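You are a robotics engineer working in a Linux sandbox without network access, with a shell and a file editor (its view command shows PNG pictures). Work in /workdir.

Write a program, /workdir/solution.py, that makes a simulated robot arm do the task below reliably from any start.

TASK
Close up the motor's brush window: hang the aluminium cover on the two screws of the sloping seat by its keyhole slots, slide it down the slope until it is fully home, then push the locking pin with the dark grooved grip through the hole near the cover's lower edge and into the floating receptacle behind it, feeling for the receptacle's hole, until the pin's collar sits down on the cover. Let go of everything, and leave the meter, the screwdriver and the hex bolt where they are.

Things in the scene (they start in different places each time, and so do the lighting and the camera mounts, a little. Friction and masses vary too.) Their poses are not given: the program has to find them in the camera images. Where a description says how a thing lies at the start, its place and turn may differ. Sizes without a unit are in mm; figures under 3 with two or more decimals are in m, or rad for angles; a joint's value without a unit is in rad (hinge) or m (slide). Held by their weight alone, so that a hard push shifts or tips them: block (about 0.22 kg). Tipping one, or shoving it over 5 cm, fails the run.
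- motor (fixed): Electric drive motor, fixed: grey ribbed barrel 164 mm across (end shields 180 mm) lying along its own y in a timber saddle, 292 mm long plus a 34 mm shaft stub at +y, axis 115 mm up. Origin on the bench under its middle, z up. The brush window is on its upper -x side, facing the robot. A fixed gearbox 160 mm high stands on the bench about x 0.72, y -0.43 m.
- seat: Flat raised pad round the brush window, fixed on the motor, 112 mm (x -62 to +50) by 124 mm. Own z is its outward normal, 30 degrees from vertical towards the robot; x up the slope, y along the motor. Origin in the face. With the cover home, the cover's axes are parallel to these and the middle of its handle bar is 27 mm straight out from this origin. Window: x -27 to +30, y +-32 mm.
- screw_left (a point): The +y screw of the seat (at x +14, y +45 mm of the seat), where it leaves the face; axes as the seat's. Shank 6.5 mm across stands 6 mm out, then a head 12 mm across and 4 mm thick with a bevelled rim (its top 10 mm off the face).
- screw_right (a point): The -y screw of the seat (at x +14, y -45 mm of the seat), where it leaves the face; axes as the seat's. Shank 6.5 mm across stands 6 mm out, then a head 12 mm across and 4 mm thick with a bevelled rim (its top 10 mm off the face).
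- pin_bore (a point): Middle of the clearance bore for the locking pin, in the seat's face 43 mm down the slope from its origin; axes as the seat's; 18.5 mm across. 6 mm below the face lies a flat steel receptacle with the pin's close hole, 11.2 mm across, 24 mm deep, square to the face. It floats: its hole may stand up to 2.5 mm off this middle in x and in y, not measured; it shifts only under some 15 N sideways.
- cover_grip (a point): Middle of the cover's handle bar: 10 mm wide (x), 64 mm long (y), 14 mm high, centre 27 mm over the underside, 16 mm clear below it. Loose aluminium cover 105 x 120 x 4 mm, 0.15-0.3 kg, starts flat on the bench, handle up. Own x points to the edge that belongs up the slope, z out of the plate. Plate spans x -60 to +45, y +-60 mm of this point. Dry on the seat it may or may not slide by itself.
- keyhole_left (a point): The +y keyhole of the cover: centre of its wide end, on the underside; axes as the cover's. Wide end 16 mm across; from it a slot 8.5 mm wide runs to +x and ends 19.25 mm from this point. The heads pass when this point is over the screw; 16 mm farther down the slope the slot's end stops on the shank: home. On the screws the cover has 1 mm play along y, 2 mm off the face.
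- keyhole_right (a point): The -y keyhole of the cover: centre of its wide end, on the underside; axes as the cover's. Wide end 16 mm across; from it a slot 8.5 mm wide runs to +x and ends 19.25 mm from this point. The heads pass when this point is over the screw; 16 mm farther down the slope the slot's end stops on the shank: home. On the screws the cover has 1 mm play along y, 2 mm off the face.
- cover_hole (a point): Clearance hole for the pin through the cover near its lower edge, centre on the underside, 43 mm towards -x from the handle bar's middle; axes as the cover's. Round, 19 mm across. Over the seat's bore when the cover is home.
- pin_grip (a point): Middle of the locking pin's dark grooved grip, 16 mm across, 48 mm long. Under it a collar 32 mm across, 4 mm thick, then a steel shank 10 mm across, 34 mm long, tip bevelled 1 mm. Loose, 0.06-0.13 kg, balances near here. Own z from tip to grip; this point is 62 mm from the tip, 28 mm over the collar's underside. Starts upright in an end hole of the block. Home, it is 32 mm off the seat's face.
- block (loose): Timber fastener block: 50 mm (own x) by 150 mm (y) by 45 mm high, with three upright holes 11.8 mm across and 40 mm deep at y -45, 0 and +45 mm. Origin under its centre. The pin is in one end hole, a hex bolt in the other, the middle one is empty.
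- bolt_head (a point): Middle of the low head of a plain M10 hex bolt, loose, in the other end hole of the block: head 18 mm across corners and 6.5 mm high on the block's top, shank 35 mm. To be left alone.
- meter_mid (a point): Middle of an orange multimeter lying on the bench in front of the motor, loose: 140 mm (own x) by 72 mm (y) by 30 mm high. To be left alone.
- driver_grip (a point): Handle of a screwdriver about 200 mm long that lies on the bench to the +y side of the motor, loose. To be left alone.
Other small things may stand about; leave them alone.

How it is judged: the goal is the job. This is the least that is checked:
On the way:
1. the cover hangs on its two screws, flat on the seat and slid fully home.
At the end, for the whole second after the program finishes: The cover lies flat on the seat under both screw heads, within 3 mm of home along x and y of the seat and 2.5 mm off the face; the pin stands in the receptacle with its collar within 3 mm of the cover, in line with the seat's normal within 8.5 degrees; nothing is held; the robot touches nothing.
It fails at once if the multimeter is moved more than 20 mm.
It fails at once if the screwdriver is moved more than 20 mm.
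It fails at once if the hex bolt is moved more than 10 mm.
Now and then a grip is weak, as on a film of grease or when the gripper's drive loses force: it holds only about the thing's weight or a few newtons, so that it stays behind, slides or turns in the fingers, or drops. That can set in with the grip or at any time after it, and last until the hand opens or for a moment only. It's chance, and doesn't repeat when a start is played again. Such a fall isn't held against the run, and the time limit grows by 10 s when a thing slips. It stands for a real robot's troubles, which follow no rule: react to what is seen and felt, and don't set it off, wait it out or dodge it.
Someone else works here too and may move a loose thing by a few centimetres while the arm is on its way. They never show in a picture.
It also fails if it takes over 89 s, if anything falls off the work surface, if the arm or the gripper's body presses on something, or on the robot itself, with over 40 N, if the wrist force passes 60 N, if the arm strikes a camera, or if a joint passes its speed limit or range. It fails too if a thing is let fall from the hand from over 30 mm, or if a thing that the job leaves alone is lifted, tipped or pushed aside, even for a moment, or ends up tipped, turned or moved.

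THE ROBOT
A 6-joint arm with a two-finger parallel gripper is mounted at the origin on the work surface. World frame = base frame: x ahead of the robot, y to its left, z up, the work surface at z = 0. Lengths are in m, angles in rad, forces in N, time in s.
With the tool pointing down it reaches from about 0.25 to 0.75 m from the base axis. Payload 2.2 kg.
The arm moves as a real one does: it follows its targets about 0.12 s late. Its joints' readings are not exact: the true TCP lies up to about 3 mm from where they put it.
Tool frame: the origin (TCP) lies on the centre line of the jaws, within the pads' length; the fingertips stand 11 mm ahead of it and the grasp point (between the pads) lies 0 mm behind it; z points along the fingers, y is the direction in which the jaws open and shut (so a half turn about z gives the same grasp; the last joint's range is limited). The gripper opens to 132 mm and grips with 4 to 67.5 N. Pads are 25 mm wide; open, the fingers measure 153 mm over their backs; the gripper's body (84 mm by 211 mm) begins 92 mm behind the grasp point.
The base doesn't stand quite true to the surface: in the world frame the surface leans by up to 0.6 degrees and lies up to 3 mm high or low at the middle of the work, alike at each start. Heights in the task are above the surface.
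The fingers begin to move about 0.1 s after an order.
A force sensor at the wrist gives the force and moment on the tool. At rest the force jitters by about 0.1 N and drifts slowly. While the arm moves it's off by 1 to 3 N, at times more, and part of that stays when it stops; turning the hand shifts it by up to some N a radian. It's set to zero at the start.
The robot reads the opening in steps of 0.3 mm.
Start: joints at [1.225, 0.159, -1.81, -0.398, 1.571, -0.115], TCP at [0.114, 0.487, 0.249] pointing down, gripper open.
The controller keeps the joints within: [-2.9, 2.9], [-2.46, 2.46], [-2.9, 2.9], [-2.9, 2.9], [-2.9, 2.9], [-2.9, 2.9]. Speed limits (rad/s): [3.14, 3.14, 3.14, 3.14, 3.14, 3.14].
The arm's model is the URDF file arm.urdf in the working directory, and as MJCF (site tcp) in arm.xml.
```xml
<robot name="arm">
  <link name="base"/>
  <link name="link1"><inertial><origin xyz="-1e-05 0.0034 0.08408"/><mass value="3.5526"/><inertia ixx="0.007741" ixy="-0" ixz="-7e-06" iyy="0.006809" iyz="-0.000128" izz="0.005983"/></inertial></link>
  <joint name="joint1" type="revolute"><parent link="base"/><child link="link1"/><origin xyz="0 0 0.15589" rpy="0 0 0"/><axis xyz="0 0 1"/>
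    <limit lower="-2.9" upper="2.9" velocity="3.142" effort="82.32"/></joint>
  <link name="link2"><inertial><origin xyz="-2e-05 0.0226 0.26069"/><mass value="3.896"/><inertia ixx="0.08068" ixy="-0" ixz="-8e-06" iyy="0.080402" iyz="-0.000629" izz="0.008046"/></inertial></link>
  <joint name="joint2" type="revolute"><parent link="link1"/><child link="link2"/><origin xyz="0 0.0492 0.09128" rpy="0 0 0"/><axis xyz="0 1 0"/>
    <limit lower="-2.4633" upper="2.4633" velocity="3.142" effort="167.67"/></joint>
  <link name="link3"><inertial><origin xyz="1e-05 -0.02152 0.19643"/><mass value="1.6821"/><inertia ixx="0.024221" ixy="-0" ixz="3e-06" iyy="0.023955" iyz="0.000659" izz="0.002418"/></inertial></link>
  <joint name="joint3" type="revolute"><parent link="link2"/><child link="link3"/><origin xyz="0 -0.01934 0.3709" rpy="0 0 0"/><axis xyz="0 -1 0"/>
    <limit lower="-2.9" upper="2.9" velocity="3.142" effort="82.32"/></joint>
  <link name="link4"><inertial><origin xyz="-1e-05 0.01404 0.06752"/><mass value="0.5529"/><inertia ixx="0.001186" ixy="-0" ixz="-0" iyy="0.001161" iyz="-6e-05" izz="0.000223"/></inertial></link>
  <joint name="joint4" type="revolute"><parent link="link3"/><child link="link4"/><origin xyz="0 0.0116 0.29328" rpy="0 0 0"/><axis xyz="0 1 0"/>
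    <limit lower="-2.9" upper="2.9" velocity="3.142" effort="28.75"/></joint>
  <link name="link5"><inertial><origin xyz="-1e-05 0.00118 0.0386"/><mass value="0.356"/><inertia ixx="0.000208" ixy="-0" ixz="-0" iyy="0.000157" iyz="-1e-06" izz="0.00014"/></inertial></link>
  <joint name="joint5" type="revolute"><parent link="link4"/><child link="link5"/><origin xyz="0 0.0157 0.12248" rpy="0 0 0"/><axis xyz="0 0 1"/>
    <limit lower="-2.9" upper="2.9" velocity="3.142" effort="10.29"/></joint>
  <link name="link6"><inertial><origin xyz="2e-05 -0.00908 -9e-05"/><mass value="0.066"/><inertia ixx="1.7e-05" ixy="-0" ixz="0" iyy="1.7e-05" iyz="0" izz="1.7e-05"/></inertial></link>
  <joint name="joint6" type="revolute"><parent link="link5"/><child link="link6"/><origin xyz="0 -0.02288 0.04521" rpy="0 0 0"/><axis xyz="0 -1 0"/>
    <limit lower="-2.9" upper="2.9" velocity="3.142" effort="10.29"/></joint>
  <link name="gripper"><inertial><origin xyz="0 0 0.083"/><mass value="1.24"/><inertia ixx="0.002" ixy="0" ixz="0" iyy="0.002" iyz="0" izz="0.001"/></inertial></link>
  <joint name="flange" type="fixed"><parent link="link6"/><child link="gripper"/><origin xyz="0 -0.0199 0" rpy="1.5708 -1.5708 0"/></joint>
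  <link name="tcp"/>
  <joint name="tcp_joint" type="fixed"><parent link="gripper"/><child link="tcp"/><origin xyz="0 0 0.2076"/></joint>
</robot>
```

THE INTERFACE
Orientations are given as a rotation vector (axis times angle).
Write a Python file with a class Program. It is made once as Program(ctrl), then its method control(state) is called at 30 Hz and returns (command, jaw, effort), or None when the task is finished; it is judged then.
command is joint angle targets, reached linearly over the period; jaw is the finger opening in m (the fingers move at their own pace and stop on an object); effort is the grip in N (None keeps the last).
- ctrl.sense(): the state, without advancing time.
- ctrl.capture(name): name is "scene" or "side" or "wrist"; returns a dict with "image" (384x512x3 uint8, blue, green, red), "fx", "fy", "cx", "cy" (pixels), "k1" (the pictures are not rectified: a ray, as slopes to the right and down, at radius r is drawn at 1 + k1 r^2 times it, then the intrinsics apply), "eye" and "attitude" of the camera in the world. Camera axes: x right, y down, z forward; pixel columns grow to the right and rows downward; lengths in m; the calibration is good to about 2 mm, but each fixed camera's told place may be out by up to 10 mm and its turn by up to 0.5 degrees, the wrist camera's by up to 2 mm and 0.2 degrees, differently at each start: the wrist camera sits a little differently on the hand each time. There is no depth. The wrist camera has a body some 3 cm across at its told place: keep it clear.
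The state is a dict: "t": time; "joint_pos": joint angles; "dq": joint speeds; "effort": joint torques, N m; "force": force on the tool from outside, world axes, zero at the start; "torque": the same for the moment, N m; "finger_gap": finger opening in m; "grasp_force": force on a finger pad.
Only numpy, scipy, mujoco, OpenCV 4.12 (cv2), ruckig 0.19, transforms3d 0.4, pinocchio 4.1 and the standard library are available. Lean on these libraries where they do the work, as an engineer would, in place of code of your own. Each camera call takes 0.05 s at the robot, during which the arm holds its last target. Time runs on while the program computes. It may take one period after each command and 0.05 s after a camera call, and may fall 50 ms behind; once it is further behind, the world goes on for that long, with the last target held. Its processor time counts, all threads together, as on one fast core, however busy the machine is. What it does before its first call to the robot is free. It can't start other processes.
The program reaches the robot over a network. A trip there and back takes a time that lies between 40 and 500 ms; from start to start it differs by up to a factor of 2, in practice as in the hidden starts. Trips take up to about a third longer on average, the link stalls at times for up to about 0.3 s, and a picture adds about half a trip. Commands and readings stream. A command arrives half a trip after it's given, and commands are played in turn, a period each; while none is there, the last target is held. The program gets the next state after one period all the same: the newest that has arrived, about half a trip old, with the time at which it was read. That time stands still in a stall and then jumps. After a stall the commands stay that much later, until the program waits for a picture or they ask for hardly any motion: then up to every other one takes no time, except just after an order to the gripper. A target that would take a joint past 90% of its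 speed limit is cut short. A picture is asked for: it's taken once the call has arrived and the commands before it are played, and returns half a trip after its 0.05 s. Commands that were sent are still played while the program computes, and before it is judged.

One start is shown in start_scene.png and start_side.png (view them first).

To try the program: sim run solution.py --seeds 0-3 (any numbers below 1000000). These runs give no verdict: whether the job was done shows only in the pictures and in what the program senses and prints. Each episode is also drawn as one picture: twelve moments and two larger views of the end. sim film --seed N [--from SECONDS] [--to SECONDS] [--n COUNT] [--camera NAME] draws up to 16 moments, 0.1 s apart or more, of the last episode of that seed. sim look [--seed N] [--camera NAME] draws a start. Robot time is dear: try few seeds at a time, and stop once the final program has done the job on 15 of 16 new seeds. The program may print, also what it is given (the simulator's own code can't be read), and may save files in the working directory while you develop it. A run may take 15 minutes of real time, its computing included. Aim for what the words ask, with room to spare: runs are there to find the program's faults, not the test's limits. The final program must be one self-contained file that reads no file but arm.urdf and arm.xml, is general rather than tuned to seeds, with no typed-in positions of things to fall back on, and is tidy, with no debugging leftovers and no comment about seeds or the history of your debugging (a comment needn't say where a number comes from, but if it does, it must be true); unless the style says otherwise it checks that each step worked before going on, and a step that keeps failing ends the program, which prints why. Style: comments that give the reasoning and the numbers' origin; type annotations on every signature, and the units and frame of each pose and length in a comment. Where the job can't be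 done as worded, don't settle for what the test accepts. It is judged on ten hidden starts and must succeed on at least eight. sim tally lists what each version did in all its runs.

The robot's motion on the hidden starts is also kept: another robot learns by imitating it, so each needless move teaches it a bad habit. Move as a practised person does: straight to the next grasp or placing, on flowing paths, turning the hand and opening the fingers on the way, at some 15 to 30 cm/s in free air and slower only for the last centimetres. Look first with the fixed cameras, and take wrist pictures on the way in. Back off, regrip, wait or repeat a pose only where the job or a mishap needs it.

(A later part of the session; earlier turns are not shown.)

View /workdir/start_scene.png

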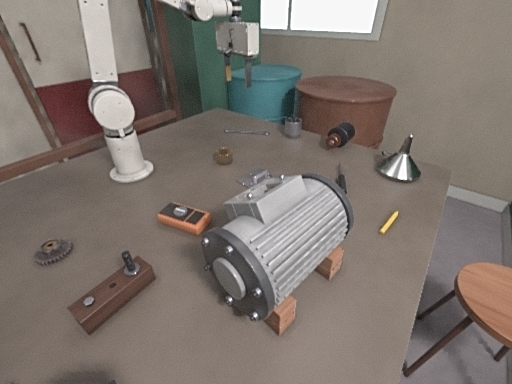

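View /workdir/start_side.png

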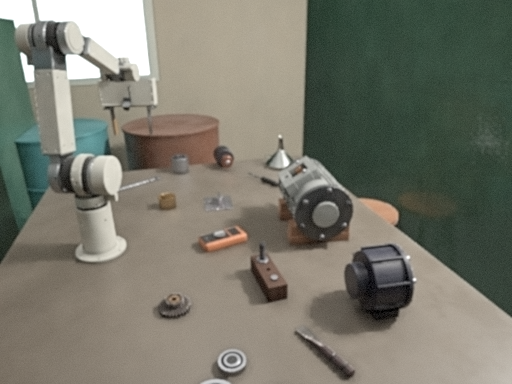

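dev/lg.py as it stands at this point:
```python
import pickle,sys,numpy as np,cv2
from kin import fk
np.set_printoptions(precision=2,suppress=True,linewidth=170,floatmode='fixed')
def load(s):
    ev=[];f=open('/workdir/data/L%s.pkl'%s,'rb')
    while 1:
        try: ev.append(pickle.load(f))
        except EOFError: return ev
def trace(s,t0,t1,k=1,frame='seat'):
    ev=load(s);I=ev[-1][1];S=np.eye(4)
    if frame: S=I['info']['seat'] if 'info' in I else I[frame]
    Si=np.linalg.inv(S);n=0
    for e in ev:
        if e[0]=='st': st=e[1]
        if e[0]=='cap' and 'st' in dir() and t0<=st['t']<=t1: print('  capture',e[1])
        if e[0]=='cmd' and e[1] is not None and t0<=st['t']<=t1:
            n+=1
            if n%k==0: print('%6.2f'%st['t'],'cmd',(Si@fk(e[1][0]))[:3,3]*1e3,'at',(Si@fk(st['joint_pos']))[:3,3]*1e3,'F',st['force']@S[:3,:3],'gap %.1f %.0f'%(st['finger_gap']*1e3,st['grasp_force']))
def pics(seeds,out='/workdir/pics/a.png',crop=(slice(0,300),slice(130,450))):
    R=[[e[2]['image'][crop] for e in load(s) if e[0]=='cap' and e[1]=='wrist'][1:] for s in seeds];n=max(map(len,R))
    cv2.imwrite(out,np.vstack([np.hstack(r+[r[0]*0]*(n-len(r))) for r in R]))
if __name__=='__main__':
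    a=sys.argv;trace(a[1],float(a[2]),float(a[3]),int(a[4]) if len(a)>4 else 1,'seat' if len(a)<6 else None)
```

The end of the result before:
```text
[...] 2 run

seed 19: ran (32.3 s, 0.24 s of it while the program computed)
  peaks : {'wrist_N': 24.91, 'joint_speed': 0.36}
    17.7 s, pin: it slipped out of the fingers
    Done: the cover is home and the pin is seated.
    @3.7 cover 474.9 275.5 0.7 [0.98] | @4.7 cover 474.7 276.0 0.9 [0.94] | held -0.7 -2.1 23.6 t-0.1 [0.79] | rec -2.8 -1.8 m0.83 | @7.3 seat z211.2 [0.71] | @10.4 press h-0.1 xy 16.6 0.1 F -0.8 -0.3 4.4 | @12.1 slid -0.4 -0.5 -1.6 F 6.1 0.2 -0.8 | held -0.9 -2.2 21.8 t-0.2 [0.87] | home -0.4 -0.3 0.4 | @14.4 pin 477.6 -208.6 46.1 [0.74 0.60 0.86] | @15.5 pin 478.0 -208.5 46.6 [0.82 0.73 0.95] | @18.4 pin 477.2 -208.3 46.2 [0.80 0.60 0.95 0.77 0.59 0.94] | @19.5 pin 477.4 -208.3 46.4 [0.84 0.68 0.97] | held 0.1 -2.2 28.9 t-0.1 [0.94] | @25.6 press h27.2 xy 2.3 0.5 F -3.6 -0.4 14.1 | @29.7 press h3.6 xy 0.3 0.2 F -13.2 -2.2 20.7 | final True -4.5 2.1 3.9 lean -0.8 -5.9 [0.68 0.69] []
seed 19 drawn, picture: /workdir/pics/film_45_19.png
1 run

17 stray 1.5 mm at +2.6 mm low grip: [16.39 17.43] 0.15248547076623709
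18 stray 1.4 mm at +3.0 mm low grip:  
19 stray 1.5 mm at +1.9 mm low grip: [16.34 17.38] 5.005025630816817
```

```bash
cd /workdir/dev; python3 -c "
from lg import *
P=[e[2]['image'] for e in load(18) if e[0]=='cap' and e[1]=='wrist'][7:]
print(len(P));P=(P+[P[0]*0]*6)[:6]
cv2.imwrite('../pics/a.png',np.vstack([np.hstack(P[:3]),np.hstack(P[3:])]))"; cd ..; sim film --seed 18 --from 19 --to 22 --n 12 --camera side; python3 dev/lg.py 18 16.6 20.4 6 w
```

View /workdir/pics/a.png

View /workdir/pics/film_44_18.png

```text
9
picture: /workdir/pics/part_1_18.png
 16.85 cmd [ 388.76 -373.07   75.81] at [ 388.51 -373.53   75.68] F [ 1.59 -1.16  0.03] gap 80.0 0
 17.05 cmd [ 388.76 -373.07   75.81] at [ 388.42 -373.44   75.59] F [ 1.59 -0.89  0.12] gap 35.6 0
 17.25 cmd [ 389.88 -374.46   79.62] at [ 388.45 -373.41   75.59] F [ 1.72 -0.86  0.50] gap 15.2 28
 17.45 cmd [ 389.27 -373.71   80.38] at [ 388.45 -373.41   75.59] F [ 1.75 -0.87  0.53] gap 15.2 28
 17.65 cmd [ 388.97 -373.37   83.45] at [ 387.79 -372.60   76.94] F [ 2.00 -0.94 -0.80] gap 15.2 28
 17.85 cmd [ 388.82 -373.21   90.44] at [ 387.89 -372.75   81.08] F [ 1.20 -0.76 -1.04] gap 15.2 28
 18.05 cmd [ 388.72 -373.13  101.82] at [ 388.25 -373.17   88.00] F [ 1.73 -0.93 -1.10] gap 15.2 28
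 18.25 cmd [ 388.65 -373.09  117.93] at [ 388.35 -373.29   98.75] F [ 1.20 -1.52  0.18] gap 15.2 28
 18.45 cmd [ 388.81 -372.36  146.52] at [ 388.35 -373.30  113.91] F [ 1.81 -1.60 -1.42] gap 15.2 28
 18.65 cmd [ 401.72 -337.83  180.99] at [ 387.83 -372.65  137.26] F [ 1.76 -2.78 -1.79] gap 15.2 28
 18.85 cmd [ 418.98 -292.62  205.79] at [ 399.06 -351.76  176.14] F [ 1.75 -2.41 -1.57] gap 15.2 28
 19.05 cmd [ 436.88 -246.64  226.05] at [ 415.66 -306.83  203.22] F [ 2.33 -2.28 -0.72] gap 15.2 28
 19.25 cmd [ 455.17 -200.66  243.54] at [ 433.66 -260.58  224.47] F [ 3.26  0.26 -1.77] gap 15.2 28
 19.45 cmd [ 474.01 -154.55  258.91] at [ 452.01 -214.33  242.64] F [ 2.40 -0.79  0.51] gap 15.2 28
 19.65 cmd [ 493.85 -107.82  272.29] at [ 470.67 -168.86  258.96] F [ 1.18 -1.85  0.28] gap 29.7 0
 19.85 cmd [514.84 -60.93 282.89] at [ 490.28 -122.27  272.87] F [ 0.40 -0.90 -0.90] gap 6.2 0
 20.05 cmd [523.49 -39.09 287.22] at [510.87 -74.29 288.28] F [1.06 0.84 1.79] gap 0.5 0
 20.25 cmd [523.49 -39.09 287.22] at [521.60 -43.18 290.91] F [1.92 0.31 0.53] gap 0.5 0
```

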